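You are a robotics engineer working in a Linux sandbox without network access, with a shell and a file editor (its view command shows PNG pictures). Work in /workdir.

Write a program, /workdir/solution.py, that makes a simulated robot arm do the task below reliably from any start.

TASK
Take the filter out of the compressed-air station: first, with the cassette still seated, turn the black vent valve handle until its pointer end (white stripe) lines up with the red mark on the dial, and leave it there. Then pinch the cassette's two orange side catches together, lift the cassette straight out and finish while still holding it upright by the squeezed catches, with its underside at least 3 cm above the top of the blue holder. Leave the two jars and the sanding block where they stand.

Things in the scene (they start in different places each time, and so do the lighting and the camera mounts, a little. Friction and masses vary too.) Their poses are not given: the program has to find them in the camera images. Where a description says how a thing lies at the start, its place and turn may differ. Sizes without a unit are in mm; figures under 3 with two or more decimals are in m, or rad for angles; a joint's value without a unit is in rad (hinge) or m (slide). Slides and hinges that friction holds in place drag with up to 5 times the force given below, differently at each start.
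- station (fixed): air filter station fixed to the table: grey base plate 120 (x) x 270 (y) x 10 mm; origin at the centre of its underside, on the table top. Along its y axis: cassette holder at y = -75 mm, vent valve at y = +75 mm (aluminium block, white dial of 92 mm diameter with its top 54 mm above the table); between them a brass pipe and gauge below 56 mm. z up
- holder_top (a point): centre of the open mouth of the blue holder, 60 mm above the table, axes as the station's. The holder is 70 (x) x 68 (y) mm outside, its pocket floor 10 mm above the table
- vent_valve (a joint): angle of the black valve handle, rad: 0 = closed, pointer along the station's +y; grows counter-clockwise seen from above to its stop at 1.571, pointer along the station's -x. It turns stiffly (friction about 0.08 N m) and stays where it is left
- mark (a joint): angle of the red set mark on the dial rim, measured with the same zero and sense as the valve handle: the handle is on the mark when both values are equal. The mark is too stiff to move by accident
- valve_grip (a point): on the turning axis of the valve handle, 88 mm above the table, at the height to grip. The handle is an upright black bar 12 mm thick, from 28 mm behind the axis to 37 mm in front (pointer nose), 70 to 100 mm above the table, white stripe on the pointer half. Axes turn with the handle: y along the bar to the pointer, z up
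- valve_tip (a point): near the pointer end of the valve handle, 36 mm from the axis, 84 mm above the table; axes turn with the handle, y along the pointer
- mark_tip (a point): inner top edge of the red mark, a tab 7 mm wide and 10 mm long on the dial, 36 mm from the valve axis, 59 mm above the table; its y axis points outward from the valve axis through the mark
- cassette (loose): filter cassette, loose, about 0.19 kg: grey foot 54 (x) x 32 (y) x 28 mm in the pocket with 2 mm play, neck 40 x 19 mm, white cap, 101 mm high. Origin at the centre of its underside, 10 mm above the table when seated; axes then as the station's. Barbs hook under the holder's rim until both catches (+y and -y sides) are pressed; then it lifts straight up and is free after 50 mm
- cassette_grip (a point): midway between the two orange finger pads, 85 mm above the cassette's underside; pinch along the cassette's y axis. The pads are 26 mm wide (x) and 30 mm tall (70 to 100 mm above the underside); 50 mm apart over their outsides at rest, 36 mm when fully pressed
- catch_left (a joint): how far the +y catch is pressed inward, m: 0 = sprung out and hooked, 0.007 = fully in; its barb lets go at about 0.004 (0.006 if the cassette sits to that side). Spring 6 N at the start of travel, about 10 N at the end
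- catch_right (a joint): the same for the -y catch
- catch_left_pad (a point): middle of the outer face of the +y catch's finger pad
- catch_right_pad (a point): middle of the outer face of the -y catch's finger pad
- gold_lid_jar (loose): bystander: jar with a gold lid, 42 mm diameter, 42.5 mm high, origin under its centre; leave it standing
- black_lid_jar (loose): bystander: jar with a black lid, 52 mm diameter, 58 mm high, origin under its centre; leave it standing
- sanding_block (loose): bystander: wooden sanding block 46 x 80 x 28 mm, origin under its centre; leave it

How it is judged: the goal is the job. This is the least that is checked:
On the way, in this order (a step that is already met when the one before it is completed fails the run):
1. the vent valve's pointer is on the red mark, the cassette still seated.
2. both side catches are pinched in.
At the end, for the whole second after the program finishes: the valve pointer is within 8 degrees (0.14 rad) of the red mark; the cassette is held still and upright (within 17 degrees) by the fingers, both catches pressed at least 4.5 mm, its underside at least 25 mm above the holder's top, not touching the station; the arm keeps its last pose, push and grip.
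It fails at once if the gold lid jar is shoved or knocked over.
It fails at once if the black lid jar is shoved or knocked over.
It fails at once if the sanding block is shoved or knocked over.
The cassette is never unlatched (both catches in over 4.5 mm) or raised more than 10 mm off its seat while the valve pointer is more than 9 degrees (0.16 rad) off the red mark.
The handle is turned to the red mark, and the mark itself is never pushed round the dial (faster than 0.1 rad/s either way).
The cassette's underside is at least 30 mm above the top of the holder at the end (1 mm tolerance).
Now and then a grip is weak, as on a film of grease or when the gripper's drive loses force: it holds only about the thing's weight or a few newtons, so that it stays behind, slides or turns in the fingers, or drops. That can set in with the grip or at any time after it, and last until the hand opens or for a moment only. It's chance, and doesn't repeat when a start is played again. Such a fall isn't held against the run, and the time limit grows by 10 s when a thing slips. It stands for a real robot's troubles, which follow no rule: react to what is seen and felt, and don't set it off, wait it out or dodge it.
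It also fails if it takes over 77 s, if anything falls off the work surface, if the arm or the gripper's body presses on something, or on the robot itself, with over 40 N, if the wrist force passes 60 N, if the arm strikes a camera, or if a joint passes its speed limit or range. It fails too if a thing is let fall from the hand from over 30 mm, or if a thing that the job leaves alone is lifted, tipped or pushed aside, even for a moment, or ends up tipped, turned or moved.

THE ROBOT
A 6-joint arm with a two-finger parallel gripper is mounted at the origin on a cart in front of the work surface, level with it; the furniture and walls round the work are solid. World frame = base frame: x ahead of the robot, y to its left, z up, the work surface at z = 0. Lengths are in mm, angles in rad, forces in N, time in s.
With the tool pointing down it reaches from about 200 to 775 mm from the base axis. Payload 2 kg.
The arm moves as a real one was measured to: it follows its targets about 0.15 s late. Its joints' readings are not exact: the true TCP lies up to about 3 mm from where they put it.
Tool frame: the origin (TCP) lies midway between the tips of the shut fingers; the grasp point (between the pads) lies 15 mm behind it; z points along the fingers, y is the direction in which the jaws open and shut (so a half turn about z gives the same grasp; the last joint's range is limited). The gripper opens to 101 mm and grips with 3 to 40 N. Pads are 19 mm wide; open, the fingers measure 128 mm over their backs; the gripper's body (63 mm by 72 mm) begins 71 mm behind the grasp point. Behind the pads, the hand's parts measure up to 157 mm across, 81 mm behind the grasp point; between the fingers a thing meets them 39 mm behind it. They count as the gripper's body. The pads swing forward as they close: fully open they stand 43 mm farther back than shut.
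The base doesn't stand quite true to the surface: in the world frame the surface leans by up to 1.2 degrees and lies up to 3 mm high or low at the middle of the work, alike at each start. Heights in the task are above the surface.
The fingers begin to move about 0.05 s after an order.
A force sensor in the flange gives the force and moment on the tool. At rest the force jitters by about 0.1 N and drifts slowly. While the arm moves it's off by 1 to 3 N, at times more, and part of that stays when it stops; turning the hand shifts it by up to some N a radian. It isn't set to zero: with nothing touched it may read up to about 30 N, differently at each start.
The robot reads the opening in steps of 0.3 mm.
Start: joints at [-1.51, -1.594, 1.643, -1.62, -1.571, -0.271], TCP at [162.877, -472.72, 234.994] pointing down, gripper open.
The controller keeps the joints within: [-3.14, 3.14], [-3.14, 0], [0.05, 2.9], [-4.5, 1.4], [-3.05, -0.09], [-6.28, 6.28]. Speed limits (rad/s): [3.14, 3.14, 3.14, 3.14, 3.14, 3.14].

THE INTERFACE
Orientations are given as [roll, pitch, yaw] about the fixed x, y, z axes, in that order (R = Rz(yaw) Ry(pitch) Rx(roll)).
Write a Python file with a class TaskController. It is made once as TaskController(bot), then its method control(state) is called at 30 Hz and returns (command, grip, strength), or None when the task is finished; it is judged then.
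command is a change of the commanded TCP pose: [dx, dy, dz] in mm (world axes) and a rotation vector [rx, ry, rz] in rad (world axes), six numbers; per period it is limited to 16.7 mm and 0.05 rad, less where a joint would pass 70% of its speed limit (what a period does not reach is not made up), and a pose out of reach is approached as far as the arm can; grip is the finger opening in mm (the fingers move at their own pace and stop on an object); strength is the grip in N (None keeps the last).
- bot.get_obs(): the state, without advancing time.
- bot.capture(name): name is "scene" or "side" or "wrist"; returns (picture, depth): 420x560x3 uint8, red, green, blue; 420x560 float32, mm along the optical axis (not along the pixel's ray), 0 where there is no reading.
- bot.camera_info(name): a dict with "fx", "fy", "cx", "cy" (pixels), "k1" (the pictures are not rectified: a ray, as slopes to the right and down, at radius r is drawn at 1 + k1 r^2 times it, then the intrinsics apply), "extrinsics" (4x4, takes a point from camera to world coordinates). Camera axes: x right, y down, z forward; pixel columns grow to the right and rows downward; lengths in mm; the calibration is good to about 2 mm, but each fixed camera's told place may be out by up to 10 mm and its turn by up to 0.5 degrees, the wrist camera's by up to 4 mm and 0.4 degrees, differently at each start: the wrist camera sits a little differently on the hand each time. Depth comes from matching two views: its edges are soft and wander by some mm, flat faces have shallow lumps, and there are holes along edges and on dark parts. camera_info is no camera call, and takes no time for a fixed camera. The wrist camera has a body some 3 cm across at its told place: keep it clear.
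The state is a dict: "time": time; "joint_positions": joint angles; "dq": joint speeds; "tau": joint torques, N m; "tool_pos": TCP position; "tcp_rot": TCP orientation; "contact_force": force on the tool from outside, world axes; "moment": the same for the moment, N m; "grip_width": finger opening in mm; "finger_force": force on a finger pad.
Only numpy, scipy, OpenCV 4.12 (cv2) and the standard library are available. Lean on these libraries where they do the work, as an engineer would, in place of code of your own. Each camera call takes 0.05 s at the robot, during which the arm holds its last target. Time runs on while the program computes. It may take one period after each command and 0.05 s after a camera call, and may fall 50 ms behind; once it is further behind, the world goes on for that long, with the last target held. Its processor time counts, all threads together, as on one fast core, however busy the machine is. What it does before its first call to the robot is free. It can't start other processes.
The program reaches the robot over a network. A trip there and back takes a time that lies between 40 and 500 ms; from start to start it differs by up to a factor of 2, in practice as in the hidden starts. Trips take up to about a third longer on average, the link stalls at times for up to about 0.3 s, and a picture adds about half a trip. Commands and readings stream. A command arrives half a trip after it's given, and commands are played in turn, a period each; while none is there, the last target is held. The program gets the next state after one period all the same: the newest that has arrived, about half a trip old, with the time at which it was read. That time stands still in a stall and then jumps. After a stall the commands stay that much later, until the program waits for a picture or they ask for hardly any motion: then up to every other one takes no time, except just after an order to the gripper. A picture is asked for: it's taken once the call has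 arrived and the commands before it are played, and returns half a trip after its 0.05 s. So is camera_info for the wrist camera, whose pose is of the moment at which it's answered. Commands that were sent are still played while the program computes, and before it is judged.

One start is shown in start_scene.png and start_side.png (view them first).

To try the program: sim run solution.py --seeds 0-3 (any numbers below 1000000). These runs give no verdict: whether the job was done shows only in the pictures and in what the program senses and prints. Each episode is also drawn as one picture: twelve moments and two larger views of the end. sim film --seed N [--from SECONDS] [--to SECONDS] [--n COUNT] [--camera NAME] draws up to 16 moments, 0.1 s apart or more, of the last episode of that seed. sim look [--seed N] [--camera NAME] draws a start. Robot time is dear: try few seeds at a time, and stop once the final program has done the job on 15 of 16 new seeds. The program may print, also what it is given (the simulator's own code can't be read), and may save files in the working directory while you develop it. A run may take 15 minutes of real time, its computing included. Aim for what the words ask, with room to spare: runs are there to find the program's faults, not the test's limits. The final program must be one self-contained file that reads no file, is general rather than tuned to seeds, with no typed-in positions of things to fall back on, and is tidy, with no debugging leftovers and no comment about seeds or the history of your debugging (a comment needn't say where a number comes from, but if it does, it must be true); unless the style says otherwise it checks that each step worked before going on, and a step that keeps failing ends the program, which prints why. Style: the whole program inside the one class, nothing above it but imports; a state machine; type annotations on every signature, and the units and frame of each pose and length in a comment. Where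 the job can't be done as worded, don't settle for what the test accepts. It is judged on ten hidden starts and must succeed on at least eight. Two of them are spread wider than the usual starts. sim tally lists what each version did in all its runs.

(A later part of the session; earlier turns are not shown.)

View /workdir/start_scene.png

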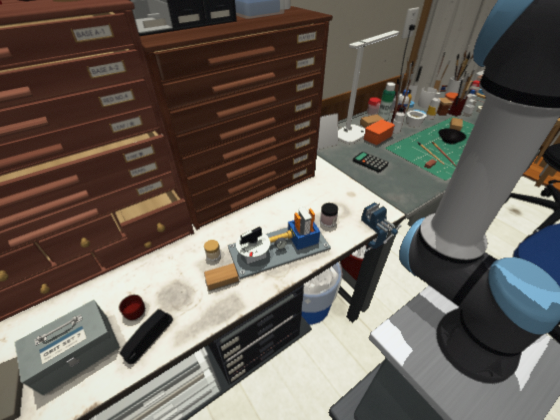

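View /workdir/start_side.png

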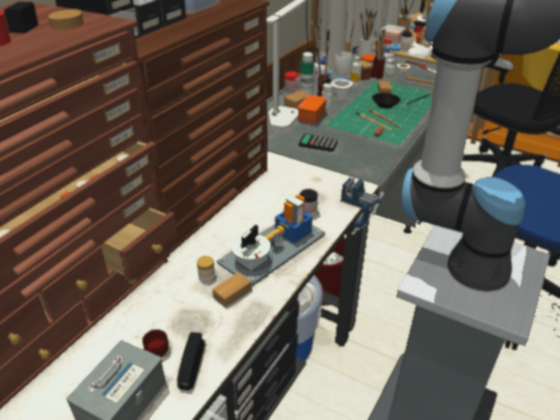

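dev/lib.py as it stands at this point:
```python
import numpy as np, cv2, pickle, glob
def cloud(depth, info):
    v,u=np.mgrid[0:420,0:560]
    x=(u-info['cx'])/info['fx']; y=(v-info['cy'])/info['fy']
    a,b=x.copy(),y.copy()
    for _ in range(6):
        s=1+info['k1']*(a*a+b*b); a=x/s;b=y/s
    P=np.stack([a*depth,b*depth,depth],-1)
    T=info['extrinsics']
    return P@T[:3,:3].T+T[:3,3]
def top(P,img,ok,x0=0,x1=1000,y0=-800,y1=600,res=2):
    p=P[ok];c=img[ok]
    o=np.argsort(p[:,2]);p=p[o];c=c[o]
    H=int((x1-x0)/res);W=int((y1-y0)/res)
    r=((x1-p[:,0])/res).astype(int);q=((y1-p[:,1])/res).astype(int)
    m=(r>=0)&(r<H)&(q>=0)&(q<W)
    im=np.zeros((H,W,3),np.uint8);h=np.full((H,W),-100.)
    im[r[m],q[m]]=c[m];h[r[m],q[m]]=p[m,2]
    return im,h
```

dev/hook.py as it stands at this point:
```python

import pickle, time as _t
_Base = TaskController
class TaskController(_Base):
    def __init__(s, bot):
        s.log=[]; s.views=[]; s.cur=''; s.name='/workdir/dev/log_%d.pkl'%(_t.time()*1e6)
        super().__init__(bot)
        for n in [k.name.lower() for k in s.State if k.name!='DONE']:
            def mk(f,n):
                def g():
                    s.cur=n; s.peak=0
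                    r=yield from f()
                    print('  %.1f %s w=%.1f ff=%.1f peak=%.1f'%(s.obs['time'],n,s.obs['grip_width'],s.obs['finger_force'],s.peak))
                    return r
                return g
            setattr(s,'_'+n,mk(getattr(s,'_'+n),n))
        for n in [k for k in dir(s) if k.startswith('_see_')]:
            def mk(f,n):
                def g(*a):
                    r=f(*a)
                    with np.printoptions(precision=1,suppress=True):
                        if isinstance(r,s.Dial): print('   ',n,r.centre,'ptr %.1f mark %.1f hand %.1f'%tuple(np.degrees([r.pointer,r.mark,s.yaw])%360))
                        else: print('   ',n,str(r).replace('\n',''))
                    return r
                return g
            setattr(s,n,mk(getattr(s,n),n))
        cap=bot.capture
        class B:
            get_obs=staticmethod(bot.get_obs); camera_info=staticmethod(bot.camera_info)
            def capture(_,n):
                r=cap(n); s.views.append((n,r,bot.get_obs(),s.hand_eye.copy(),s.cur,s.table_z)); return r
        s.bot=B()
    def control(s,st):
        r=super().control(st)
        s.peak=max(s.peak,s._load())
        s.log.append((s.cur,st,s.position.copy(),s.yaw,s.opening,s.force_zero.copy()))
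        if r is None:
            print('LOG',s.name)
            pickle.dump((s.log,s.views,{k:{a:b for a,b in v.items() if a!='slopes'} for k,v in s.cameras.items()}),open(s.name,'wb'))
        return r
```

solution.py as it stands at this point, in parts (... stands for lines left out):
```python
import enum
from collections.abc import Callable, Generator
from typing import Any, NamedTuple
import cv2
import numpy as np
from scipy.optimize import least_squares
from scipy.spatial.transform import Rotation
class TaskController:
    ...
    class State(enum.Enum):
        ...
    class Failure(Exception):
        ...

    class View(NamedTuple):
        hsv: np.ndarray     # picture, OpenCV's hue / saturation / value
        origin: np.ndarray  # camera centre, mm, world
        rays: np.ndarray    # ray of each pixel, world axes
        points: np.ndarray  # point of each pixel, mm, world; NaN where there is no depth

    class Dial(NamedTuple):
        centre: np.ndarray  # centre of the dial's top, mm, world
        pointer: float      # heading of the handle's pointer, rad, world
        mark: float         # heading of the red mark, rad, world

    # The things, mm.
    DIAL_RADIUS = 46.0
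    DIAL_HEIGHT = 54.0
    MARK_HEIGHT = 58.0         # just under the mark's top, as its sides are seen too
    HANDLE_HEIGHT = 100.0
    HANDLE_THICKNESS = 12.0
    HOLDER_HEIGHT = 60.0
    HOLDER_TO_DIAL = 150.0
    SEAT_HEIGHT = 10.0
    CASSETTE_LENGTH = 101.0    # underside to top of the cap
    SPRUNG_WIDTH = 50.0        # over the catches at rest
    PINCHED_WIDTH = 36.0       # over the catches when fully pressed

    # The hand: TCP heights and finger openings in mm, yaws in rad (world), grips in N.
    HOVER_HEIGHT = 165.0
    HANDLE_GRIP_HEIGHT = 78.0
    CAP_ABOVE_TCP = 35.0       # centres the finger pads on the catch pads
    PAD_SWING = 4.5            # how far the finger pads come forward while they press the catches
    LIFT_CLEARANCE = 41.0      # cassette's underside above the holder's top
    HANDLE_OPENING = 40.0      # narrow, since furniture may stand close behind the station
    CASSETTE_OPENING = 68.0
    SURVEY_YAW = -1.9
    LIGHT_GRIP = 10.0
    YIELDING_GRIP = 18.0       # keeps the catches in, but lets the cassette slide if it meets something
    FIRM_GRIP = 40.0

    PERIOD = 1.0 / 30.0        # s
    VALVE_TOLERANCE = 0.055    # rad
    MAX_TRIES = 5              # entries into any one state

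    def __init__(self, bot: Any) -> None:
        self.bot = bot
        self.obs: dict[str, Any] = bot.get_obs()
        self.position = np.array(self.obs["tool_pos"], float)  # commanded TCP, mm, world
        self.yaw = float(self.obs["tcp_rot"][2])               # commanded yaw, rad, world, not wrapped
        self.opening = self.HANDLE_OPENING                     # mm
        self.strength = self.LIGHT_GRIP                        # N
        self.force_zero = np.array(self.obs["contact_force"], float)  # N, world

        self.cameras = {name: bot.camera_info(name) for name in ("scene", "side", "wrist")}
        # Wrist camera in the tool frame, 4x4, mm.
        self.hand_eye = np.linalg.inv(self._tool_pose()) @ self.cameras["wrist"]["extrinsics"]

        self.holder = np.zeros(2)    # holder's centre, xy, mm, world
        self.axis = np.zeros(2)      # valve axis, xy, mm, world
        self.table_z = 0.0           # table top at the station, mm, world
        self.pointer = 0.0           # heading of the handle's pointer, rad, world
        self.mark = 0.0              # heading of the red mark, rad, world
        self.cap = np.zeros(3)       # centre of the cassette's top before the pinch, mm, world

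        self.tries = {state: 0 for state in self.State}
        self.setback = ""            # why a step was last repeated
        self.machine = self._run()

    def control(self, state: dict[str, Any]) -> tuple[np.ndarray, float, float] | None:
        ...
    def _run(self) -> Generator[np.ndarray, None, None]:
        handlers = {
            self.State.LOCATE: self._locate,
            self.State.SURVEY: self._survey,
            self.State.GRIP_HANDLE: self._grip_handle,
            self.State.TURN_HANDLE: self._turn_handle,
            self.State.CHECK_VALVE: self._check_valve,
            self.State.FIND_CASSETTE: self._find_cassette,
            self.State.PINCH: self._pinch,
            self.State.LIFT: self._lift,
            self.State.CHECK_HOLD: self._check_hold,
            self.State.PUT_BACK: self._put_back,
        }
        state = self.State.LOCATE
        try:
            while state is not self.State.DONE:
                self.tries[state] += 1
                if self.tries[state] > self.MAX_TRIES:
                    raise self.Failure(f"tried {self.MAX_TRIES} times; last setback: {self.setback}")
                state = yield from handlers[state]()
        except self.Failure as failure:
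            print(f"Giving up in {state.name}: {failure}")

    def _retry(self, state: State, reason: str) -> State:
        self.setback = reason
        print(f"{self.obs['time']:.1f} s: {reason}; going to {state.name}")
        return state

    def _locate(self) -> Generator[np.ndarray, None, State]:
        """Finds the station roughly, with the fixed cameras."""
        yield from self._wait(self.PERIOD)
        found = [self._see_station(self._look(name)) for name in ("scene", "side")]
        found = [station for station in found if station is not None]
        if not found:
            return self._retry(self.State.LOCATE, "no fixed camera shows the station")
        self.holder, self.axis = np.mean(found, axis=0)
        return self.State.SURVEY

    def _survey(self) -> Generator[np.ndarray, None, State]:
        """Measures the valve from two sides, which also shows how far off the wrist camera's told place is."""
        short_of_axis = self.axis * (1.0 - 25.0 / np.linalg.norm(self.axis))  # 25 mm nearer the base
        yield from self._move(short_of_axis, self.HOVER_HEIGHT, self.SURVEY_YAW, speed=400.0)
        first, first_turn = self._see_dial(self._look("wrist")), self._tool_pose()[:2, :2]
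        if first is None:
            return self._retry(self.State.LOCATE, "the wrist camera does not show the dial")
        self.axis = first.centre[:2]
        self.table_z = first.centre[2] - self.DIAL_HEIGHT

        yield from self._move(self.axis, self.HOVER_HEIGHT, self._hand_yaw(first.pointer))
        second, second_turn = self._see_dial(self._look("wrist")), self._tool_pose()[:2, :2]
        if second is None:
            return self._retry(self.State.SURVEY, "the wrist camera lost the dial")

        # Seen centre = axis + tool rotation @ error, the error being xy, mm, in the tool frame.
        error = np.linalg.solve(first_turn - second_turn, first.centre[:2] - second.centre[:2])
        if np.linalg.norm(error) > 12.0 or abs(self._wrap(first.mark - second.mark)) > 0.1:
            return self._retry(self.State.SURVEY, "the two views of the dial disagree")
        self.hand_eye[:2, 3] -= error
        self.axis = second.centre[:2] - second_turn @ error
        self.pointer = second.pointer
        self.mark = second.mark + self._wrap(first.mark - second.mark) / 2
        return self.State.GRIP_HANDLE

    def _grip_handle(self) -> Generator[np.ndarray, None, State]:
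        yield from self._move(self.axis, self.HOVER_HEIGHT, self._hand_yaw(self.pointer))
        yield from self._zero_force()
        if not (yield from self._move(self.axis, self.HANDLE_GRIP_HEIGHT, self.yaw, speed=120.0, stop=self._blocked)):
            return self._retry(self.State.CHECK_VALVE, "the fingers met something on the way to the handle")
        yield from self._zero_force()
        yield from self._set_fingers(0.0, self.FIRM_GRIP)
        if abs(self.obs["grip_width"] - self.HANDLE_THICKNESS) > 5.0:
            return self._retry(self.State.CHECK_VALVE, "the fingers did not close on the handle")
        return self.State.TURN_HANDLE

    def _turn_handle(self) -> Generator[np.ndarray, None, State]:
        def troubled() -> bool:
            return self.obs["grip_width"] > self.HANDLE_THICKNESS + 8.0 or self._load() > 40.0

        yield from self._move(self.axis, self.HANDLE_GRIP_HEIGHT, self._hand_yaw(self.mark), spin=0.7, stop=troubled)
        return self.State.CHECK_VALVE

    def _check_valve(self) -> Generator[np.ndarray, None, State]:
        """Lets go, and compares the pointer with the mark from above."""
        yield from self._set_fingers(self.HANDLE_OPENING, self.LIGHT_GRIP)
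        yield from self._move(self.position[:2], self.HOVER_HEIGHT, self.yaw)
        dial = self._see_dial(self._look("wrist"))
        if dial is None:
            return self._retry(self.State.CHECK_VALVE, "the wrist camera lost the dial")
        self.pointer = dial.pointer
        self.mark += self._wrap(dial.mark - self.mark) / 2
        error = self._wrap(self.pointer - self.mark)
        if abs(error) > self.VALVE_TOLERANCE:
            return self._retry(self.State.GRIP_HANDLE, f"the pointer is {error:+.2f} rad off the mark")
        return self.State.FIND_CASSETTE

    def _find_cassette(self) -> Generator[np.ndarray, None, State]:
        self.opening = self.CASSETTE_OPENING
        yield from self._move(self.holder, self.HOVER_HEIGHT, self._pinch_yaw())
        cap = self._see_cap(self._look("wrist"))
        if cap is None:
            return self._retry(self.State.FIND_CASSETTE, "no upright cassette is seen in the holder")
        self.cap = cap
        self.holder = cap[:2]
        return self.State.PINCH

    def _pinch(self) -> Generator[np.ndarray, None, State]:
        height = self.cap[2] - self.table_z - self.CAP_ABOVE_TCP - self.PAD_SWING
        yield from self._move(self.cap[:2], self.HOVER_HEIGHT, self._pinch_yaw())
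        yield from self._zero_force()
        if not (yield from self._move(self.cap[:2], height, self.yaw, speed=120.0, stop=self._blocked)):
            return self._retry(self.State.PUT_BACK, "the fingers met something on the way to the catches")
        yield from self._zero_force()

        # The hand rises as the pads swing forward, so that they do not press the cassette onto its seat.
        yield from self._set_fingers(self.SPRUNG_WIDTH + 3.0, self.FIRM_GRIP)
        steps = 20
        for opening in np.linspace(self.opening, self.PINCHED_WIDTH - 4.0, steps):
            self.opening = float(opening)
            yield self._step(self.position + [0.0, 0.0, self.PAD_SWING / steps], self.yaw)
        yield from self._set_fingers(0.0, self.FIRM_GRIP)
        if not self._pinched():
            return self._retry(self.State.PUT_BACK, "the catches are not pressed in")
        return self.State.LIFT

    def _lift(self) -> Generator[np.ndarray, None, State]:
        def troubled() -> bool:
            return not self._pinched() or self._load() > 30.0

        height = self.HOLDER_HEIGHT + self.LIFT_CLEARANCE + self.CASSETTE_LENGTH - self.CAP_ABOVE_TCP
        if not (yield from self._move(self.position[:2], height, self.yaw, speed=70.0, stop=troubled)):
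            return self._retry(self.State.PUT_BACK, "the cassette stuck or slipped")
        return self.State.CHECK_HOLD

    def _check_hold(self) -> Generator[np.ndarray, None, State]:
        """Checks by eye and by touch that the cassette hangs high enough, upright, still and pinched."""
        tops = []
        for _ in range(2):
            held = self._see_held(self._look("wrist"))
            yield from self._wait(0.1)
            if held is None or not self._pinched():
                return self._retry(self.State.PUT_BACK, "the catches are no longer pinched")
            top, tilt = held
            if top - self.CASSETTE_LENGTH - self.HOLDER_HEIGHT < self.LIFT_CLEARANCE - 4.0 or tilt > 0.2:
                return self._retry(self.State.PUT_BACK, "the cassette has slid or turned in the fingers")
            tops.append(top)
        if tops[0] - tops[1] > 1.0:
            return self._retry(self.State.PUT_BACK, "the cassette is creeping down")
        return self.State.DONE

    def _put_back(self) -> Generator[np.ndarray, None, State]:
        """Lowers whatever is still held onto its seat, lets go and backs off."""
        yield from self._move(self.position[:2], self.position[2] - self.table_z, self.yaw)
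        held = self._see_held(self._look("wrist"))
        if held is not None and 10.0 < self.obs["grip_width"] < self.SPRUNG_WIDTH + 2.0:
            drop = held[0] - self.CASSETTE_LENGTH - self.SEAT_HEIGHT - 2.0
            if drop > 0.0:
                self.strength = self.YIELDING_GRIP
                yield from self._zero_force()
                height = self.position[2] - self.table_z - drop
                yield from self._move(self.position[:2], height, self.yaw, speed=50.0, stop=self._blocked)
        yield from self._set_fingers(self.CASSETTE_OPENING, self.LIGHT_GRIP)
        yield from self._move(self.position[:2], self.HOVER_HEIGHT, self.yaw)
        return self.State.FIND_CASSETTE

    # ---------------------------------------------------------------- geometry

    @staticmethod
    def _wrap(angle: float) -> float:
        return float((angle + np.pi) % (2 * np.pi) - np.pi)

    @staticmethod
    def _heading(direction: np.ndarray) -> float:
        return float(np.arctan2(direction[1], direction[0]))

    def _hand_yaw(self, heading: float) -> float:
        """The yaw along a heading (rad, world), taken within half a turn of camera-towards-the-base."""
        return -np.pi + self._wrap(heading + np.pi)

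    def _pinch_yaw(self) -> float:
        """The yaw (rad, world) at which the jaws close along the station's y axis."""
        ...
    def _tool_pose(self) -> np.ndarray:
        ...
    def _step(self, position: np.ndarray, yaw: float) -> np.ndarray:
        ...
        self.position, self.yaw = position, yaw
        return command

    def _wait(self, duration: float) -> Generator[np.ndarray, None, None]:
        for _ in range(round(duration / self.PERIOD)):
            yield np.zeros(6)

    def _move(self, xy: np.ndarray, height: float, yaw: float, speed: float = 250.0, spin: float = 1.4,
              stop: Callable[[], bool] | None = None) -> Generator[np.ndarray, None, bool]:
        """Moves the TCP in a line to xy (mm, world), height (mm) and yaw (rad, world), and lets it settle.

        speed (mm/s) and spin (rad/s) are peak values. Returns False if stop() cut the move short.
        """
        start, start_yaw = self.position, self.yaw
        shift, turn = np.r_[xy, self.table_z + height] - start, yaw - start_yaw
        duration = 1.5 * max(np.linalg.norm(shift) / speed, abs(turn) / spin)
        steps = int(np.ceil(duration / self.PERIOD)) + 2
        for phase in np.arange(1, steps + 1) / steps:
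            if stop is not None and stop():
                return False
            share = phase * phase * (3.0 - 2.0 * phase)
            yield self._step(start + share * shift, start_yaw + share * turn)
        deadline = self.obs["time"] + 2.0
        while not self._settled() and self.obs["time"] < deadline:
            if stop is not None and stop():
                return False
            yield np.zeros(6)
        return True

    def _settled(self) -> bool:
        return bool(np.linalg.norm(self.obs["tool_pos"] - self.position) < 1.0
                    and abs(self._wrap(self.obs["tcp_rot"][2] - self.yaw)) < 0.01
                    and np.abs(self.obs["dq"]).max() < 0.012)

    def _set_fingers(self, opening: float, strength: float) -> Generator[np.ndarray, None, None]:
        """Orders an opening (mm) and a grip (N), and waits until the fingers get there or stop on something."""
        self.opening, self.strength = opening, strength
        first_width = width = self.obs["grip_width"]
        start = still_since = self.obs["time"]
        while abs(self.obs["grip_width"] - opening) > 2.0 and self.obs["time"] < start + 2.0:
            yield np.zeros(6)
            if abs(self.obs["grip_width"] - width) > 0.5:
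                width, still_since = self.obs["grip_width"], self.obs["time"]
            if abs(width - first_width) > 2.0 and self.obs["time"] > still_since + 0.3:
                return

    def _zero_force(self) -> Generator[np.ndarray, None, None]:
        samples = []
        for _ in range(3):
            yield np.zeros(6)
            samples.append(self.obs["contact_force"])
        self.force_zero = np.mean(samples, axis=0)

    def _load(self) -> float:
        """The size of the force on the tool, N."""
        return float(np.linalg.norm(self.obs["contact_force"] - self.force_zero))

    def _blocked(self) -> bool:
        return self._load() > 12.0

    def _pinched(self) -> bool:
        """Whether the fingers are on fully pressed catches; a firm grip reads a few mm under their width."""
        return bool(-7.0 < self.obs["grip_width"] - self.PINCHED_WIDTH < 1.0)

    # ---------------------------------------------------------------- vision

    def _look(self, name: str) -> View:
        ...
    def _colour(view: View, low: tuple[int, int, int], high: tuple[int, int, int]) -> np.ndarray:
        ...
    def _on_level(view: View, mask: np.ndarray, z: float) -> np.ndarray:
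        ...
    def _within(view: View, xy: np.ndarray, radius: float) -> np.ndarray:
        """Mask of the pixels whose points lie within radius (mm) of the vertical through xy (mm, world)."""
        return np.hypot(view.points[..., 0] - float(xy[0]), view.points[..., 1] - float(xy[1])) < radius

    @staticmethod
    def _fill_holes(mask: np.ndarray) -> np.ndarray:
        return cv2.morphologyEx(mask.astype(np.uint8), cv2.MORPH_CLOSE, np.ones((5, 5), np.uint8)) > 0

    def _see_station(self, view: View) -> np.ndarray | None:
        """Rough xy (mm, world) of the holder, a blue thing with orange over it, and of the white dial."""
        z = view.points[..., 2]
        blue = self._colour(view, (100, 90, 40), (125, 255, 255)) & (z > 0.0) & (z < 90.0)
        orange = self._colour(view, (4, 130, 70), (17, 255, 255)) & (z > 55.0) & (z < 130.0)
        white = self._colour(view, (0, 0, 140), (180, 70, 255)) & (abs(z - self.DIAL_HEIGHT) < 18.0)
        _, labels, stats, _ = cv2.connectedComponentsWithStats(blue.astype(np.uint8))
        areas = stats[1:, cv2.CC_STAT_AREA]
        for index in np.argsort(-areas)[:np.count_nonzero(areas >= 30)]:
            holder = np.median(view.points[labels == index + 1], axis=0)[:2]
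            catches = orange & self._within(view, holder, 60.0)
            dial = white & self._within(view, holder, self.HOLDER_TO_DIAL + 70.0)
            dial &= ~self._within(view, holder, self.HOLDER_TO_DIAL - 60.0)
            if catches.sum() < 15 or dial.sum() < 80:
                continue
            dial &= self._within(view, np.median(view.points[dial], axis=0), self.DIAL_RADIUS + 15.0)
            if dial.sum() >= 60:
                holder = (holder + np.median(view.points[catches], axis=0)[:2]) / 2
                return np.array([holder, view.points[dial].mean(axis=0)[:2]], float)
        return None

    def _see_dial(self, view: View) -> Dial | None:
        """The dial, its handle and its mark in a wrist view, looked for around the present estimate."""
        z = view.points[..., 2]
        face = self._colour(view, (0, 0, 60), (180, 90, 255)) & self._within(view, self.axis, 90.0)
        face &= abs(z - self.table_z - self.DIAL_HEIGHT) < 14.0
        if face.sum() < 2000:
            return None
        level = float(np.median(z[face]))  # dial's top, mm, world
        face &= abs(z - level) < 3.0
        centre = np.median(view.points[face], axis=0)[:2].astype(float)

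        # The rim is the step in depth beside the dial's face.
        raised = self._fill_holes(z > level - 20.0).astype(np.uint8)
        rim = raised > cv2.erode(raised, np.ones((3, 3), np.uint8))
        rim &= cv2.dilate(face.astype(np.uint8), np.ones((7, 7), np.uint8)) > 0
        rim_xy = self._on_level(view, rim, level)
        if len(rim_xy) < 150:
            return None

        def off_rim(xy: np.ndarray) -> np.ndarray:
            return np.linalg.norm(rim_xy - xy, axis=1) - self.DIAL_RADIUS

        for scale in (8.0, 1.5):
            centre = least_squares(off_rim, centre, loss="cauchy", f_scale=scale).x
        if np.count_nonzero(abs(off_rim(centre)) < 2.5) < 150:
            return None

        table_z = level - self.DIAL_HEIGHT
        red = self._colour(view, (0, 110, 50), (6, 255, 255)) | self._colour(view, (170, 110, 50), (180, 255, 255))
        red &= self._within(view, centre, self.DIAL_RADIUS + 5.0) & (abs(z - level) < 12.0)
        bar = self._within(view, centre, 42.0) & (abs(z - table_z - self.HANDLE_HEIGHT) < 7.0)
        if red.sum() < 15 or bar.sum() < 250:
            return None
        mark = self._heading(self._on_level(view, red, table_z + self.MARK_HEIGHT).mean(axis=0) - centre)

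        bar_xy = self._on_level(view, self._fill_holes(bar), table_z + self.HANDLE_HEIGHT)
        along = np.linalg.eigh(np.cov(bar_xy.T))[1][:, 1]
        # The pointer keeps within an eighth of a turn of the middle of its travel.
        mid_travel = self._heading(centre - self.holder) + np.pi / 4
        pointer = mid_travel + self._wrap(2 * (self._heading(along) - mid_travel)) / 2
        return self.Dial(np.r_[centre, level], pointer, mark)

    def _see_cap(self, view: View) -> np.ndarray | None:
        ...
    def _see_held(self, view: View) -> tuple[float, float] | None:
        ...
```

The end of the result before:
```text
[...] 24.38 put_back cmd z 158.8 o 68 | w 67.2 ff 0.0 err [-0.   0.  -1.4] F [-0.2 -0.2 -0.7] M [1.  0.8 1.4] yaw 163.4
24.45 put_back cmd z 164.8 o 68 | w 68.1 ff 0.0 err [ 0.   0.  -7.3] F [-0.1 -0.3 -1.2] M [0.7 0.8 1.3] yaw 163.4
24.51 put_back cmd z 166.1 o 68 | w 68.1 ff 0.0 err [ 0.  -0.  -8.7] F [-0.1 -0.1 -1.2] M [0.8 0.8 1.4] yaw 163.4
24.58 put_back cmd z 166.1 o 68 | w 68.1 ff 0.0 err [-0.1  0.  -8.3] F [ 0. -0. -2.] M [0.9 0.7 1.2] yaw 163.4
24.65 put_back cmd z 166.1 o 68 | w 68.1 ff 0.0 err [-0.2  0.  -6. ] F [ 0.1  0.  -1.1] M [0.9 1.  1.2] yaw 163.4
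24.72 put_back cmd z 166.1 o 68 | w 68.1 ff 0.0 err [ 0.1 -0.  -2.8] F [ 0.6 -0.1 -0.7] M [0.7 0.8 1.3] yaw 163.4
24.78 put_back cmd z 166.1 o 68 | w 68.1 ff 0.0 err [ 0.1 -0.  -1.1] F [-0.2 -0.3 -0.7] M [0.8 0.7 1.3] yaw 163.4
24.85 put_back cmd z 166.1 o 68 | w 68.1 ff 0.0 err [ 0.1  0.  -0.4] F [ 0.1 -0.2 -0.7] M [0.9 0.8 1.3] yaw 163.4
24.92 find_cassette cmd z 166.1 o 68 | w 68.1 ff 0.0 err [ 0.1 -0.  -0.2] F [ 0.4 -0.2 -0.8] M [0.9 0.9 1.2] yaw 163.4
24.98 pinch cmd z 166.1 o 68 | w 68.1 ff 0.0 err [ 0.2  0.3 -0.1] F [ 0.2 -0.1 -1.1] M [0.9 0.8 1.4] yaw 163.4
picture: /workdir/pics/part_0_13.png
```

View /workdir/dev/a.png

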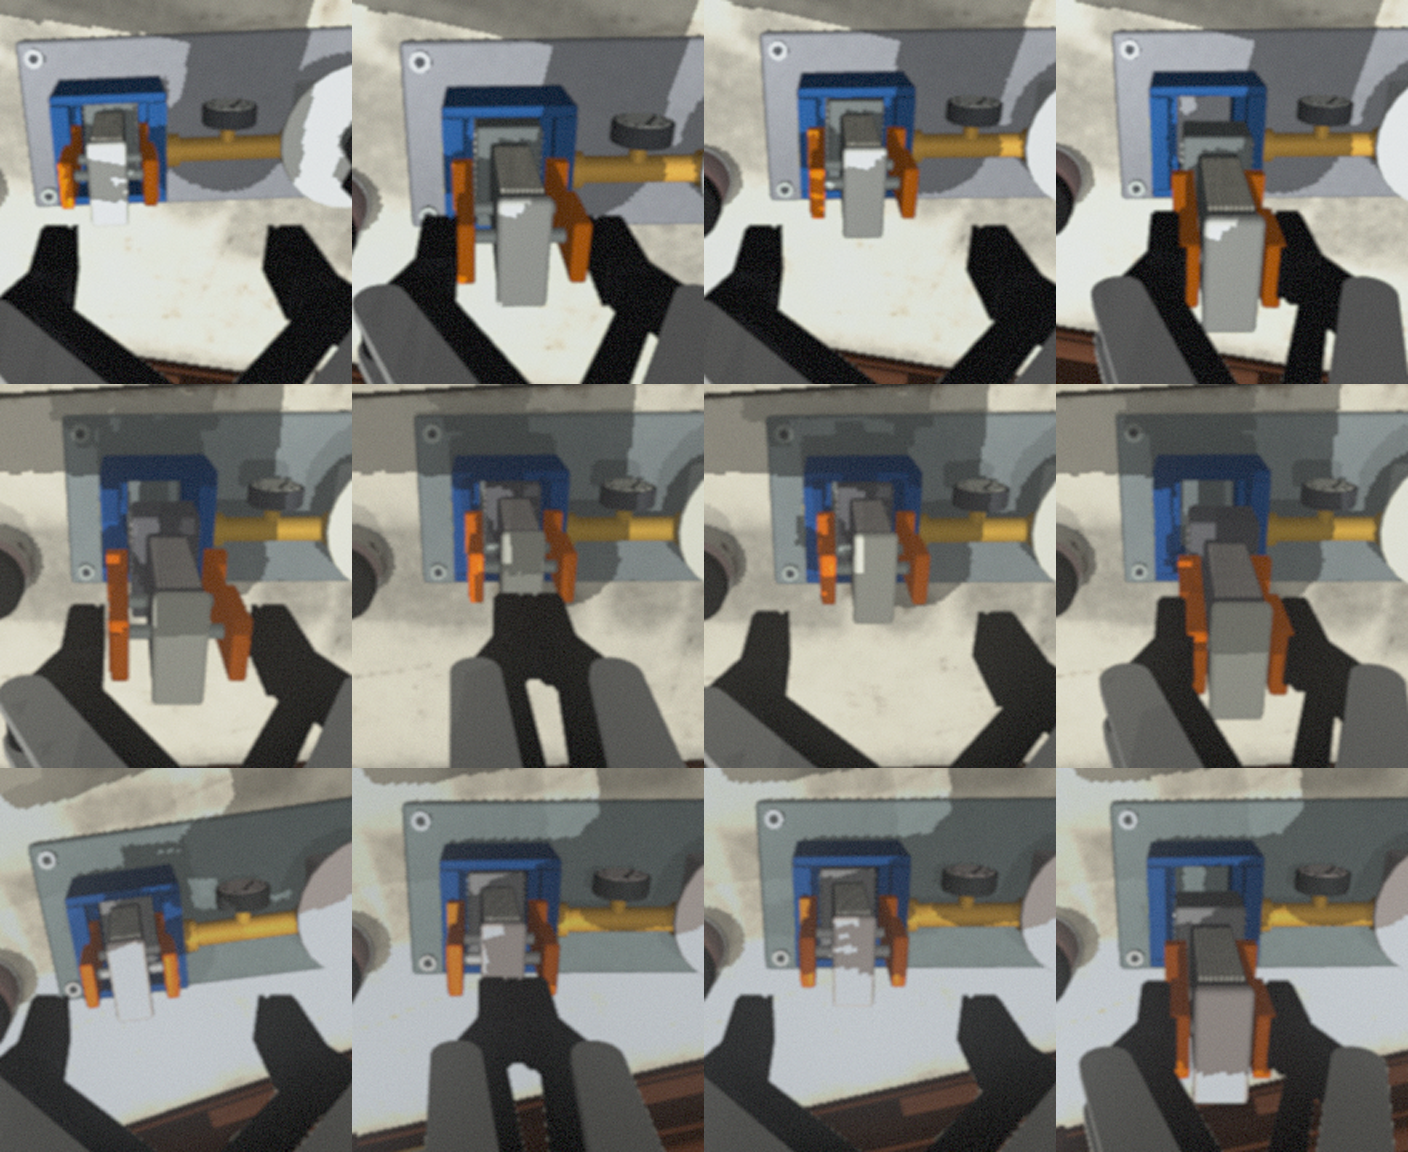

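```bash
cd /workdir; python3 - <<'E'
s=open('solution.py').read()
def between(a,b,new):
    global s
    i=s.index(a); j=s.index(b) if b else len(s)
    s=s[:i]+new+s[j:]
def rep(a,b):
    global s
    assert s.count(a)==1,a
    s=s.replace(a,b)
between('    class Dial(NamedTuple)','    # The things','')
rep('''    CASSETTE_LENGTH =''','''    PERCH_HEIGHT = 30.0        # cassette's underside when its sprung-out barbs rest on the holder's rim
    CASSETTE_LENGTH =''')
rep("HOVER_HEIGHT = 165.0","HOVER_HEIGHT = 170.0")
between('    def _locate(self)','    # ---------------------------------------------------------------- geometry','''    def _locate(self) -> Generator[np.ndarray, None, State]:
        """Finds the station roughly, with the fixed cameras."""
        yield from self._wait(self.PERIOD)
        found = [self._see_station(self._look(name)) for name in ("scene", "side")]
        found = [station for station in found if station is not None]
        if not found:
            return self._retry(self.State.LOCATE, "no fixed camera shows the station")
        best = min(found, key=lambda station: abs(np.linalg.norm(station[1] - station[0]) - self.HOLDER_TO_DIAL))
        self.holder, self.axis = np.mean([station for station in found if abs(station - best).max() < 50.0], axis=0)
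        return self.State.SURVEY

    def _survey(self) -> Generator[np.ndarray, None, State]:
        """Measures the valve from two sides, which also shows how far off the wrist camera's told place is."""
        short_of_axis = self.axis * (1.0 - 25.0 / np.linalg.norm(self.axis))  # 25 mm nearer the base
        yield from self._move(short_of_axis, self.HOVER_HEIGHT, self.SURVEY_YAW, speed=380.0)
        view, first_turn = self._look("wrist"), self._tool_pose()[:2, :2]
        first = self._see_dial(view)
        pointer = None if first is None else self._see_pointer(view, first)
        if pointer is None:
            return self._retry(self.State.LOCATE, "the wrist camera does not show the valve")
        self.axis, self.table_z = first[:2], first[2] - self.DIAL_HEIGHT

        yield from self._move(self.axis, self.HOVER_HEIGHT, self._hand_yaw(pointer))
        valve, second_turn = self._see_valve(self._look("wrist")), self._tool_pose()[:2, :2]
        if valve is None:
            return self._retry(self.State.SURVEY, "the dial, the pointer or the mark is not seen")
        second, self.pointer, self.mark = valve

        # Seen centre = axis + tool rotation @ error, the error being xy, mm, in the tool frame.
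        error = np.linalg.lstsq(first_turn - second_turn, first[:2] - second[:2], rcond=0.1)[0]
        if np.linalg.norm(error) > 12.0:
            return self._retry(self.State.SURVEY, "the two views of the dial disagree")
        self.hand_eye[:2, 3] -= error
        self.axis = second[:2] - second_turn @ error
        return self.State.GRIP_HANDLE

    def _grip_handle(self) -> Generator[np.ndarray, None, State]:
        yield from self._move(self.axis, self.HOVER_HEIGHT, self._hand_yaw(self.pointer))
        if not (yield from self._lower(self.HANDLE_GRIP_HEIGHT, speed=120.0)):
            return self._retry(self.State.CHECK_VALVE, "the fingers met something on the way to the handle")
        yield from self._close_fingers()
        if abs(self.obs["grip_width"] - self.HANDLE_THICKNESS) > 5.0:
            return self._retry(self.State.CHECK_VALVE, "the fingers did not close on the handle")
        return self.State.TURN_HANDLE

    def _turn_handle(self) -> Generator[np.ndarray, None, State]:
        """Turns the hand about the valve's axis; stops early if the handle prises the fingers open or binds."""
        def troubled() -> bool:
            return self.obs["grip_width"] > self.HANDLE_THICKNESS + 4.0 or self._load() > 35.0

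        yield from self._move(self.axis, self.HANDLE_GRIP_HEIGHT, self._hand_yaw(self.mark), spin=0.7, stop=troubled)
        return self.State.CHECK_VALVE

    def _check_valve(self) -> Generator[np.ndarray, None, State]:
        """Lets go, and compares the pointer with the mark from above."""
        yield from self._open_fingers(self.HANDLE_OPENING)
        yield from self._move(self.position[:2], self.HOVER_HEIGHT, self.yaw)
        valve = self._see_valve(self._look("wrist"))
        if valve is None:
            return self._retry(self.State.CHECK_VALVE, "the dial, the pointer or the mark is not seen")
        _, self.pointer, mark = valve
        self.mark += self._wrap(mark - self.mark) / 2
        error = self._wrap(self.pointer - self.mark)
        if abs(error) > self.VALVE_TOLERANCE:
            return self._retry(self.State.GRIP_HANDLE, f"the pointer is {error:+.2f} rad off the mark")
        return self.State.FIND_CASSETTE

    def _find_cassette(self) -> Generator[np.ndarray, None, State]:
        self.opening = self.CASSETTE_OPENING
        yield from self._move(self.holder, self.HOVER_HEIGHT, self._pinch_yaw())
        cap = self._see_cap(self._look("wrist"))
        if cap is None:
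            return self._retry(self.State.FIND_CASSETTE, "no upright cassette is seen in the holder")
        self.cap = cap
        if self.tries[self.State.PINCH] == 0:  # still seated, so it marks the holder's centre
            self.holder = cap[:2]
        return self.State.PINCH

    def _pinch(self) -> Generator[np.ndarray, None, State]:
        yield from self._move(self.cap[:2], self.HOVER_HEIGHT, self._pinch_yaw())
        height = self.cap[2] - self.table_z - self.CAP_ABOVE_TCP - self.PAD_SWING
        if not (yield from self._lower(height, speed=120.0)):
            return self._retry(self.State.FIND_CASSETTE, "the fingers met something on the way to the catches")

        # The hand rises as the pads swing forward, so that they do not press the cassette onto its seat.
        yield from self._open_fingers(self.SPRUNG_WIDTH + 3.0)
        self.strength = self.FIRM_GRIP
        steps = 20
        for opening in np.linspace(self.opening, self.PINCHED_WIDTH - 4.0, steps):
            self.opening = float(opening)
            yield self._step(self.position + [0.0, 0.0, self.PAD_SWING / steps], self.yaw)
        yield from self._close_fingers()
        if not self._pinched():
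            return self._retry(self.State.PUT_BACK, "the catches are not pressed in")
        return self.State.LIFT

    def _lift(self) -> Generator[np.ndarray, None, State]:
        def troubled() -> bool:
            return not self._pinched() or self._load() > 30.0

        height = self.HOLDER_HEIGHT + self.LIFT_CLEARANCE + self.CASSETTE_LENGTH - self.CAP_ABOVE_TCP
        if (yield from self._move(self.position[:2], height, self.yaw, speed=70.0, stop=troubled)):
            return self.State.CHECK_HOLD
        if not self._pinched():
            return self._retry(self.State.PUT_BACK, "the cassette slipped")
        yield from self._move(self.position[:2], self.obs["tool_pos"][2] - self.table_z, self.yaw)  # stop pulling
        return self._retry(self.State.PUT_BACK, "the cassette is stuck")

    def _check_hold(self) -> Generator[np.ndarray, None, State]:
        """Checks by eye and by touch that the cassette hangs high enough, upright, still and pinched."""
        heights = []
        for _ in range(2):
            held = self._see_held(self._look("wrist"))
            yield from self._wait(0.1)
            if held is None or not self._pinched():
                return self._retry(self.State.PUT_BACK, "the catches are no longer pinched")
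            underside, tilt = held
            if underside < self.HOLDER_HEIGHT + self.LIFT_CLEARANCE - 4.5 or tilt > 0.2:
                return self._retry(self.State.PUT_BACK, "the cassette has slid or turned in the fingers")
            heights.append(underside)
        if heights[0] - heights[1] > 1.0:
            return self._retry(self.State.PUT_BACK, "the cassette is creeping down")
        return self.State.DONE

    def _put_back(self) -> Generator[np.ndarray, None, State]:
        """Lowers the cassette into the holder if it is still held, then lets go and backs off for a new grip."""
        yield from self._wait_until(self._settled, 1.5)
        held = self._see_held(self._look("wrist"))
        if held is not None and held[0] > self.PERCH_HEIGHT + 3.0:
            self.strength = self.YIELDING_GRIP
            drop = held[0] - self.PERCH_HEIGHT - 3.0
            yield from self._lower(self.position[2] - self.table_z - drop, speed=60.0)
        yield from self._open_fingers(self.CASSETTE_OPENING)
        yield from self._move(self.position[:2], self.HOVER_HEIGHT, self.yaw)
        return self.State.FIND_CASSETTE

''')
rep('''    def _move(self, xy''','''    def _wait_until(self, condition: Callable[[], bool], timeout: float) -> Generator[np.ndarray, None, None]:
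        deadline = self.obs["time"] + timeout
        while not condition() and self.obs["time"] < deadline:
            yield np.zeros(6)

    def _move(self, xy''')
between('        start, start_yaw = self.position','    def _settled','''        start, start_yaw = self.position, self.yaw
        shift, turn = np.r_[xy, self.table_z + height] - start, yaw - start_yaw
        duration = 1.5 * max(np.linalg.norm(shift) / speed, abs(turn) / spin)
        steps = int(np.ceil(duration / self.PERIOD)) + 2
        for phase in np.arange(1, steps + 1) / steps:
            if stop():
                return False
            share = phase * phase * (3.0 - 2.0 * phase)
            yield self._step(start + share * shift, start_yaw + share * turn)
        yield from self._wait_until(lambda: stop() or self._settled(), 2.0)
        return not stop()

    def _lower(self, height: float, speed: float) -> Generator[np.ndarray, None, bool]:
        """Takes the TCP straight down to height (mm) at speed (mm/s). Returns False if something is in the way."""
        self.force_zero = np.array(self.obs["contact_force"], float)
        if (yield from self._move(self.position[:2], height, self.yaw, speed, stop=lambda: self._load() > 12.0)):
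            return True
        yield from self._move(self.position[:2], self.obs["tool_pos"][2] - self.table_z, self.yaw)  # stop pushing
        return False

''')
rep("stop: Callable[[], bool] | None = None","stop: Callable[[], bool] = lambda: False")
between('    def _set_fingers','    def _load(self)','''    def _open_fingers(self, opening: float) -> Generator[np.ndarray, None, None]:
        """Sets the fingers to an opening (mm) at which they hold nothing."""
        self.opening = opening
        yield from self._wait_until(lambda: abs(self.obs["grip_width"] - opening) < 2.0, 2.0)

    def _close_fingers(self) -> Generator[np.ndarray, None, None]:
        self.opening, self.strength = 0.0, self.FIRM_GRIP
        yield from self._wait_until(lambda: self.obs["finger_force"] > 0.7 * self.FIRM_GRIP, 1.5)
        yield from self._wait(0.15)

''')
between('    def _blocked','    def _pinched','')
rep('- self.PINCHED_WIDTH < 1.0)','- self.PINCHED_WIDTH < 0.0)')
rep("    LIGHT_GRIP = 10.0\n","")
rep("self.strength = self.LIGHT_GRIP                        # N","self.strength = self.FIRM_GRIP                         # N")
between('    def _see_dial',None,'''    def _see_valve(self, view: View) -> tuple[np.ndarray, float, float] | None:
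        """The dial's centre (mm, world) and the headings (rad, world) of the pointer and of the mark."""
        dial = self._see_dial(view)
        if dial is None:
            return None
        pointer, mark = self._see_pointer(view, dial), self._see_mark(view, dial)
        return None if pointer is None or mark is None else (dial, pointer, mark)

    def _see_dial(self, view: View) -> np.ndarray | None:
        """Centre of the dial's top (mm, world), looked for around the present estimate of the axis."""
        z = view.points[..., 2]
        face = self._colour(view, (0, 0, 45), (180, 120, 255)) & self._within(view, self.axis, 90.0)
        face &= abs(z - self.table_z - self.DIAL_HEIGHT) < 14.0
        if face.sum() < 2000:
            return None
        level = float(np.median(z[face]))  # dial's top, mm, world
        face &= abs(z - level) < 3.0

        # The rim is the step in depth beside the dial's face.
        raised = self._fill_holes(z > level - 20.0).astype(np.uint8)
        rim = raised > cv2.erode(raised, np.ones((3, 3), np.uint8))
        rim &= cv2.dilate(face.astype(np.uint8), np.ones((7, 7), np.uint8)) > 0
        if rim.sum() < 150:
            return None
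        rim_xy = self._on_level(view, rim, level)

        def off_rim(xy: np.ndarray) -> np.ndarray:
            return np.linalg.norm(rim_xy - xy, axis=1) - self.DIAL_RADIUS

        centre = np.median(view.points[face], axis=0)[:2].astype(float)
        for scale in (8.0, 1.5):
            centre = least_squares(off_rim, centre, loss="cauchy", f_scale=scale).x
        return np.r_[centre, level] if np.count_nonzero(abs(off_rim(centre)) < 2.5) >= 150 else None

    def _see_mark(self, view: View, dial: np.ndarray) -> float | None:
        """Heading (rad, world) of the red mark from the dial's centre (mm, world)."""
        red = self._colour(view, (0, 110, 40), (7, 255, 255)) | self._colour(view, (170, 110, 40), (180, 255, 255))
        red &= self._within(view, dial, self.DIAL_RADIUS + 5.0) & ~self._within(view, dial, 30.0)
        red &= abs(view.points[..., 2] - dial[2]) < 12.0
        count, labels, stats, _ = cv2.connectedComponentsWithStats(self._fill_holes(red).astype(np.uint8))
        if count < 2 or stats[1:, cv2.CC_STAT_AREA].max() < 15:
            return None
        tab = labels == 1 + np.argmax(stats[1:, cv2.CC_STAT_AREA])
        tab_xy = self._on_level(view, tab, dial[2] - self.DIAL_HEIGHT + self.MARK_HEIGHT)
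        return self._heading(tab_xy.mean(axis=0) - dial[:2])

    def _see_pointer(self, view: View, dial: np.ndarray) -> float | None:
        """Heading (rad, world) of the handle's pointer, given the dial's centre (mm, world)."""
        level = dial[2] - self.DIAL_HEIGHT + self.HANDLE_HEIGHT  # handle's top, mm, world
        bar = self._fill_holes(self._within(view, dial, 42.0) & (abs(view.points[..., 2] - level) < 7.0))
        if bar.sum() < 250:
            return None
        along = self._long_axis(self._on_level(view, bar, level))

        # The stripe is the biggest bright patch on the bar; its edges are sharper than those in depth.
        brightness = view.hsv[..., 2]
        black = np.percentile(brightness[bar], 25)
        bright = brightness > black + 0.3 * (np.percentile(brightness[bar], 85) - black)
        _, labels = cv2.connectedComponents(bright.astype(np.uint8), connectivity=4)
        stripe = labels == np.argmax(np.bincount(labels[bar & bright], minlength=1))
        if stripe.sum() > 100 and bar[stripe].mean() > 0.8:
            along = self._long_axis(self._on_level(view, stripe, level))

        # Of the bar's two ends, the pointer is the one nearer the middle of its quarter-turn travel.
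        mid_travel = self._heading(dial[:2] - self.holder) + np.pi / 4
        return mid_travel + self._wrap(2 * (self._heading(along) - mid_travel)) / 2

    def _see_cap(self, view: View) -> np.ndarray | None:
        """Centre (mm, world) of the standing cassette's top: its cap and the upper ends of its catches."""
        height = view.points[..., 2] - self.table_z
        seated_top = self.SEAT_HEIGHT + self.CASSETTE_LENGTH
        tall = self._within(view, self.holder, 60.0) & (height > seated_top - 20.0) & (height < self.HOVER_HEIGHT - 3.0)
        if tall.sum() < 500:
            return None
        top = float(np.percentile(height[tall], 75))
        top_xy = view.points[tall & (abs(height - top) < 5.0)][:, :2]
        if top < seated_top - 6.0 or len(top_xy) < 500 or top_xy.std(axis=0).max() > 20.0:
            return None
        return np.r_[top_xy.mean(axis=0), self.table_z + top]

    def _see_held(self, view: View) -> tuple[float, float] | None:
        """Height of the cassette's underside (mm) and its tilt (rad), if its cap is seen between the fingers."""
        pose = self._tool_pose()
        not_fingers = view.hsv[..., 2] > 45
        points = view.points[not_fingers & self._within(view, pose[:2, 3], 25.0)]
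        local = (points - pose[:3, 3]) @ pose[:3, :3]  # mm, tool frame
        local = local[(abs(local[:, 0]) < 12.0) & (abs(local[:, 1]) < 5.0) & (abs(local[:, 2] + 25.0) < 23.0)]
        if len(local) < 300 or self.obs["grip_width"] < 14.0:
            return None
        start = np.array([0.0, np.median(local[:, 2])])
        slope, depth = least_squares(lambda line: np.polyval(line, local[:, 0]) - local[:, 2], start, loss="cauchy").x
        return float(pose[2, 3] - depth - self.table_z - self.CASSETTE_LENGTH), float(abs(np.arctan(slope)))
''')
rep('''    def _hand_yaw(''','''    @staticmethod
    def _long_axis(xy: np.ndarray) -> np.ndarray:
        return np.linalg.eigh(np.cov(xy.T))[1][:, 1]

    def _hand_yaw(''')
open('solution.py','w').write(s)
h=open('dev/hook.py').read()
h=h.replace("if k.startswith('_see_')","if k in ('_see_station','_see_valve','_see_cap','_see_held')").replace("isinstance(r,s.Dial): print('   ',n,r.centre,","n=='_see_valve' and r: print('   ',n,r[0],").replace("[r.pointer,r.mark,s.yaw]","[r[1],r[2],s.yaw]")
open('dev/hook.py','w').write(h)
E
cat > dev/off.py <<'E'
import sys; sys.path.insert(0,'/workdir')
from lib import *
from solution import TaskController as C
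np.set_printoptions(precision=1,suppress=True,linewidth=200)
rng=np.random.default_rng(0)
class Bot:
    def get_obs(s): return s.st
    def camera_info(s,n): return dict(s.cams[n])
    def capture(s,n): return s.pic
mods=[(1,1,1),(.55,.55,.55),(1.5,1.5,1.5),(1,.88,.72),(.75,.88,1)]
for f in sorted(glob.glob('log_*')):
    log,views,cams=pickle.load(open(f,'rb'))
    b=Bot();b.cams=cams;b.st=log[0][1];c=C(b)
    print(f)
    first=True
    for n,(img,dep),st,he,cur,tz in views:
        b.st=st;c.hand_eye=he;c.table_z=tz;out=[]
        for m in mods:
            b.pic=(np.clip(img*np.array(m),0,255).astype(np.uint8),dep);v=c._look(n)
            if cur=='locate':
                r=c._see_station(v);out.append(None if r is None else r.ravel().round())
                if r is not None and m==mods[0]: c.holder,c.axis=r
            elif cur in('survey','check_valve'):
                r=c._see_valve(v);out.append(None if r is None else (np.degrees(r[1:])%360).round(1))
            elif cur=='find_cassette': out.append(c._see_cap(v))
            else:
                r=c._see_held(v);out.append(r and np.array([r[0],np.degrees(r[1])]))
        print('  ',cur,'%.1f'%(np.degrees(st['tcp_rot'][2])%360),*out)
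E
cd dev; python3 off.py
```

```text
log_1799214838787783.pkl
   locate 289.0 [542. -35. 515. 105.] None [542. -35. 509.  99.] None [540. -27. 514. 107.]
   locate 289.0 [550. -26. 528. 104.] None [550. -26. 527. 106.] None [550. -26. 528. 103.]
   survey 251.1 [111.5 177.8] [111.5 177.8] [111.5 177.8] [111.5 177.8] [111.5 177.8]
   survey 111.5 [111.3 177.8] [111.3 177.9] [111.3 177.8] [111.3 178. ] [111.1 177.8]
   check_valve 145.0 [119.5 177.9] [119.5 178. ] [119.5 177.9] [119.4 177.9] [119.5 177.8]
   check_valve 177.9 [177.  178.2] [176.7 178.2] [177.  178.5] [177.  178.1] [176.7 178.1]
   find_cassette 189.3 [555.9 -55.4 108.6] [555.9 -55.4 108.6] [555.9 -55.4 108.6] [555.9 -55.4 108.6] [555.9 -55.4 108.6]
   check_hold 191.6 [100.6   0.1] [100.6   0.1] [100.6   0.1] [100.6   0.1] [100.6   0.1]
   check_hold 191.6 [100.6   0.2] [100.6   0.2] [100.6   0.2] [100.6   0.2] [100.6   0.2]
log_1799214839038094.pkl
   locate 289.0 [403. 123. 415. 255.] None [402. 124. 414. 256.] None [403. 123. 415. 255.]
   locate 289.0 [408. 119. 421. 254.] None [408. 119. 421. 255.] None [408. 118. 421. 254.]
   survey 251.1 [101.5 156.5] [101.5 156.4] [101.5 156.5] [101.5 156.6] [101.5 156.5]
   survey 101.5 [100.3 155.9] [100.3 155.9] [100.3 155.9] [100.2 155.9] [100.1 155.8]
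   check_valve 156.1 [156.  156.1] [156.  156.2] [156.  156.1] [156.1 156.2] [156.2 156.2]
   find_cassette 169.6 [419.2 100.8 110.4] [419.2 100.8 110.4] [419.2 100.8 110.4] [419.2 100.8 110.4] [419.2 100.8 110.4]
   check_hold 176.2 [100.5   0.4] [100.5   0.4] [100.5   0.4] [100.5   0.4] [100.5   0.4]
   check_hold 176.2 [91.8  0.2] [91.8  0.2] [91.8  0.2] [91.8  0.2] [91.8  0.2]
   put_back 176.2 None None None None None
   find_cassette 176.2 [419.8 102.8 130.5] [419.8 102.8 130.5] [419.8 102.8 130.5] [419.8 102.8 130.5] [419.8 102.8 130.5]
   check_hold 176.4 [100.2   0.6] [100.2   0.6] [100.2   0.6] [100.2   0.6] [100.2   0.6]
   check_hold 176.4 [100.1   0. ] [100.1   0. ] [100.1   0. ] [100.1   0. ] [100.1   0. ]
log_1799214839134757.pkl
   locate 289.0 [452. 158. 428. 288.] None [452. 158. 428. 289.] None [452. 158. 428. 288.]
   locate 289.0 [461. 163. 438. 294.] None [461. 163. 438. 295.] None [461. 163. 439. 294.]
   survey 251.1 [118.9 171.5] [118.9 171.5] [118.9 171.5] [118.9 171.3] [118.8 171.4]
   survey 118.9 [120.3 170.6] [120.3 170.6] [120.3 170.6] [120.2 170.6] [120.2 170.4]
   check_valve 171.0 [170.  170.5] [170.  170.5] [170.  170.5] [169.9 170.5] [170.1 170.4]
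   find_cassette 189.9 [465.1 136.8 112.3] [465.1 136.8 112.3] [465.1 136.8 112.3] [465.1 136.8 112.3] [465.1 136.8 112.3]
   put_back 191.5 [42.2  0.9] [42.2  0.9] [42.2  0.9] [42.2  0.9] [42.2  0.9]
   find_cassette 191.5 [465.4 137.2 132. ] [465.4 137.2 132. ] [465.4 137.2 132. ] [465.4 137.2 132. ] [465.4 137.2 132. ]
   check_hold 191.7 [99.8  0.1] [99.8  0.1] [99.8  0.1] [99.8  0.1] [99.8  0.1]
   check_hold 191.7 [99.7  0. ] [99.7  0. ] [99.7  0. ] [99.7  0. ] [99.7  0. ]
log_1799214839248160.pkl
   locate 289.0 [474.  76. 519. 207.] None [474.  77. 519. 207.] [474.  76. 517. 205.] [474.  77. 518. 206.]
   locate 289.0 [480.  83. 526. 215.] None [480.  83. 527. 215.] [480.  83. 526. 214.] [480.  83. 527. 216.]
   survey 251.1 [ 78.7 150. ] [ 78.7 150. ] [ 78.7 150.1] [ 78.7 149.7] [ 78.7 149.9]
   survey 78.7 [ 80.6 149.9] [ 80.6 150.1] [ 80.1 149.6] [ 80.8 149.9] [ 80.6 149.8]
   check_valve 149.8 [150.8 150.2] [150.7 150.2] [150.8 150.2] [150.7 150.3] [150.7 150.2]
   find_cassette 155.8 [490.9  61.8 111.9] [490.9  61.8 111.9] [490.9  61.8 111.9] [490.9  61.8 111.9] [490.9  61.8 111.9]
   put_back 163.4 None None None None None
   find_cassette 163.4 [490.2  60.7 131.7] [490.2  60.7 131.7] [490.2  60.7 131.7] [490.2  60.7 131.7] [490.2  60.7 131.7]
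   check_hold 163.3 [99.9  0.3] [99.9  0.3] [99.9  0.3] [99.9  0.3] [99.9  0.3]
   check_hold 163.3 [100.    0.6] [100.    0.6] [100.    0.6] [100.    0.6] [100.    0.6]
```

```bash
cd /workdir; python3 - <<'E'
s=open('solution.py').read()
def rep(a,b):
    global s
    assert s.count(a)==1,a
    s=s.replace(a,b)
i=s.index('    def _see_station'); j=s.index('    def _see_valve')
s=s[:i]+'''    def _see_station(self, view: View) -> np.ndarray | None:
        """Rough xy (mm, world) of the holder, a blue thing with orange over it, and of the white dial."""
        z = view.points[..., 2]
        blue = self._colour(view, (98, 75, 25), (125, 255, 255)) & (z > 0.0) & (z < 90.0)
        orange = self._colour(view, (4, 120, 50), (17, 255, 255)) & (z > 55.0) & (z < 130.0)
        _, labels, stats, _ = cv2.connectedComponentsWithStats(blue.astype(np.uint8))
        areas = stats[1:, cv2.CC_STAT_AREA]
        for index in np.argsort(-areas)[:np.count_nonzero(areas >= 30)]:
            holder = np.median(view.points[labels == index + 1], axis=0)[:2]
            catches = orange & self._within(view, holder, 60.0)
            ring = self._within(view, holder, self.HOLDER_TO_DIAL + 70.0)
            ring &= ~self._within(view, holder, self.HOLDER_TO_DIAL - 60.0)
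            table = ring & (abs(z) < 20.0)
            if catches.sum() < 15 or table.sum() < 100:
                continue
            _, saturation, value = np.median(view.hsv[table], axis=0)  # the pale table shows what white looks like
            dial = self._colour(view, (0, 0, int(0.7 * value)), (180, int(saturation) + 35, 255))
            dial &= ring & (abs(z - self.DIAL_HEIGHT) < 18.0)
            if dial.sum() < 80:
                continue
            dial &= self._within(view, np.median(view.points[dial], axis=0), self.DIAL_RADIUS + 15.0)
            if dial.sum() >= 60:
                holder = (holder + np.median(view.points[catches], axis=0)[:2]) / 2
                return np.array([holder, view.points[dial].mean(axis=0)[:2]], float)
        return None

'''+s[j:]
rep('''            along = self._long_axis(self._on_level(view, stripe, level))
''','''            along_stripe = self._long_axis(self._on_level(view, stripe, level))
            if abs(along_stripe @ along) > np.cos(0.1):
                along = along_stripe
''')
open('solution.py','w').write(s)
E
cd dev; python3 off.py | grep locate; python3 - <<'E'
import sys; sys.path.insert(0,'/workdir')
from lib import *
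from solution import TaskController as C
class Bot:
    def get_obs(s): return s.d['obs']
    def camera_info(s,n): return dict(s.d[n][1])
    def capture(s,n): return s.pic
for f in sorted(glob.glob('p_*')):
    b=Bot();b.d=pickle.load(open(f,'rb'));c=C(b)
    for n in('scene','side'):
        o=[]
        for m in [(1,1,1),(.55,.55,.55),(1.5,1.5,1.5),(1,.88,.72),(.75,.88,1)]:
            img,dep=b.d[n][0];b.pic=(np.clip(img*np.array(m),0,255).astype(np.uint8),dep)
            r=c._see_station(c._look(n));o.append(r is not None and r.ravel().round())
        print(n,*o)
E
```

```text
   locate 289.0 [539. -35. 515. 104.] [539. -34. 515. 104.] [539. -35. 514. 106.] None [540. -26. 514. 107.]
   locate 289.0 [550. -26. 529. 103.] [550. -26. 528. 103.] [550. -26. 528. 106.] [549. -26. 528. 103.] [550. -26. 528. 103.]
   locate 289.0 [403. 123. 415. 254.] [403. 123. 415. 254.] [402. 123. 415. 255.] [402. 123. 415. 255.] [401. 144. 421. 274.]
   locate 289.0 [408. 119. 421. 253.] [408. 119. 421. 253.] [408. 119. 421. 255.] [407. 119. 421. 253.] [406. 138. 427. 265.]
   locate 289.0 [452. 158. 429. 288.] [452. 158. 429. 288.] [452. 158. 428. 289.] [452. 157. 429. 288.] [453. 158. 429. 288.]
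   locate 289.0 [461. 163. 439. 293.] [461. 163. 439. 293.] [461. 163. 438. 294.] [461. 163. 439. 294.] [452. 185. 442. 309.]
   locate 289.0 [474.  76. 519. 206.] [474.  76. 519. 206.] [474.  77. 519. 207.] [474.  76. 519. 206.] [483. 100. 525. 225.]
   locate 289.0 [480.  82. 526. 215.] [480.  82. 526. 214.] [480.  82. 526. 215.] [480.  83. 526. 215.] [483.  90. 526. 217.]
scene [503.  34. 469. 165.] [503.  34. 469. 165.] [503.  35. 467. 166.] [512.  35. 468. 165.] [503.  34. 468. 165.]
side [516.  30. 487. 166.] [516.  30. 487. 166.] [516.  31. 487. 166.] [515.  30. 487. 166.] [516.  32. 487. 166.]
scene [499.  65. 467. 196.] [499.  65. 467. 196.] [499.  65. 467. 197.] [499.  65. 467. 196.] [499.  65. 467. 196.]
side [490.  61. 465. 192.] [490.  61. 465. 192.] [490.  62. 464. 193.] [487.  60. 465. 191.] [490.  61. 465. 192.]
scene [479. 140. 461. 272.] [479. 140. 461. 272.] [479. 140. 461. 273.] [478. 139. 461. 272.] [479. 140. 460. 272.]
side [484. 130. 471. 264.] [484. 130. 471. 264.] [484. 130. 470. 265.] [484. 129. 471. 264.] [484. 130. 470. 264.]
scene [434.  96. 470. 231.] [434.  96. 470. 231.] [433.  97. 471. 229.] [433.  95. 470. 231.] [434.  97. 470. 232.]
side [452. 103. 493. 236.] [452. 103. 493. 236.] [451. 103. 493. 235.] [451. 104. 493. 237.] [459. 124. 500. 248.]
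```

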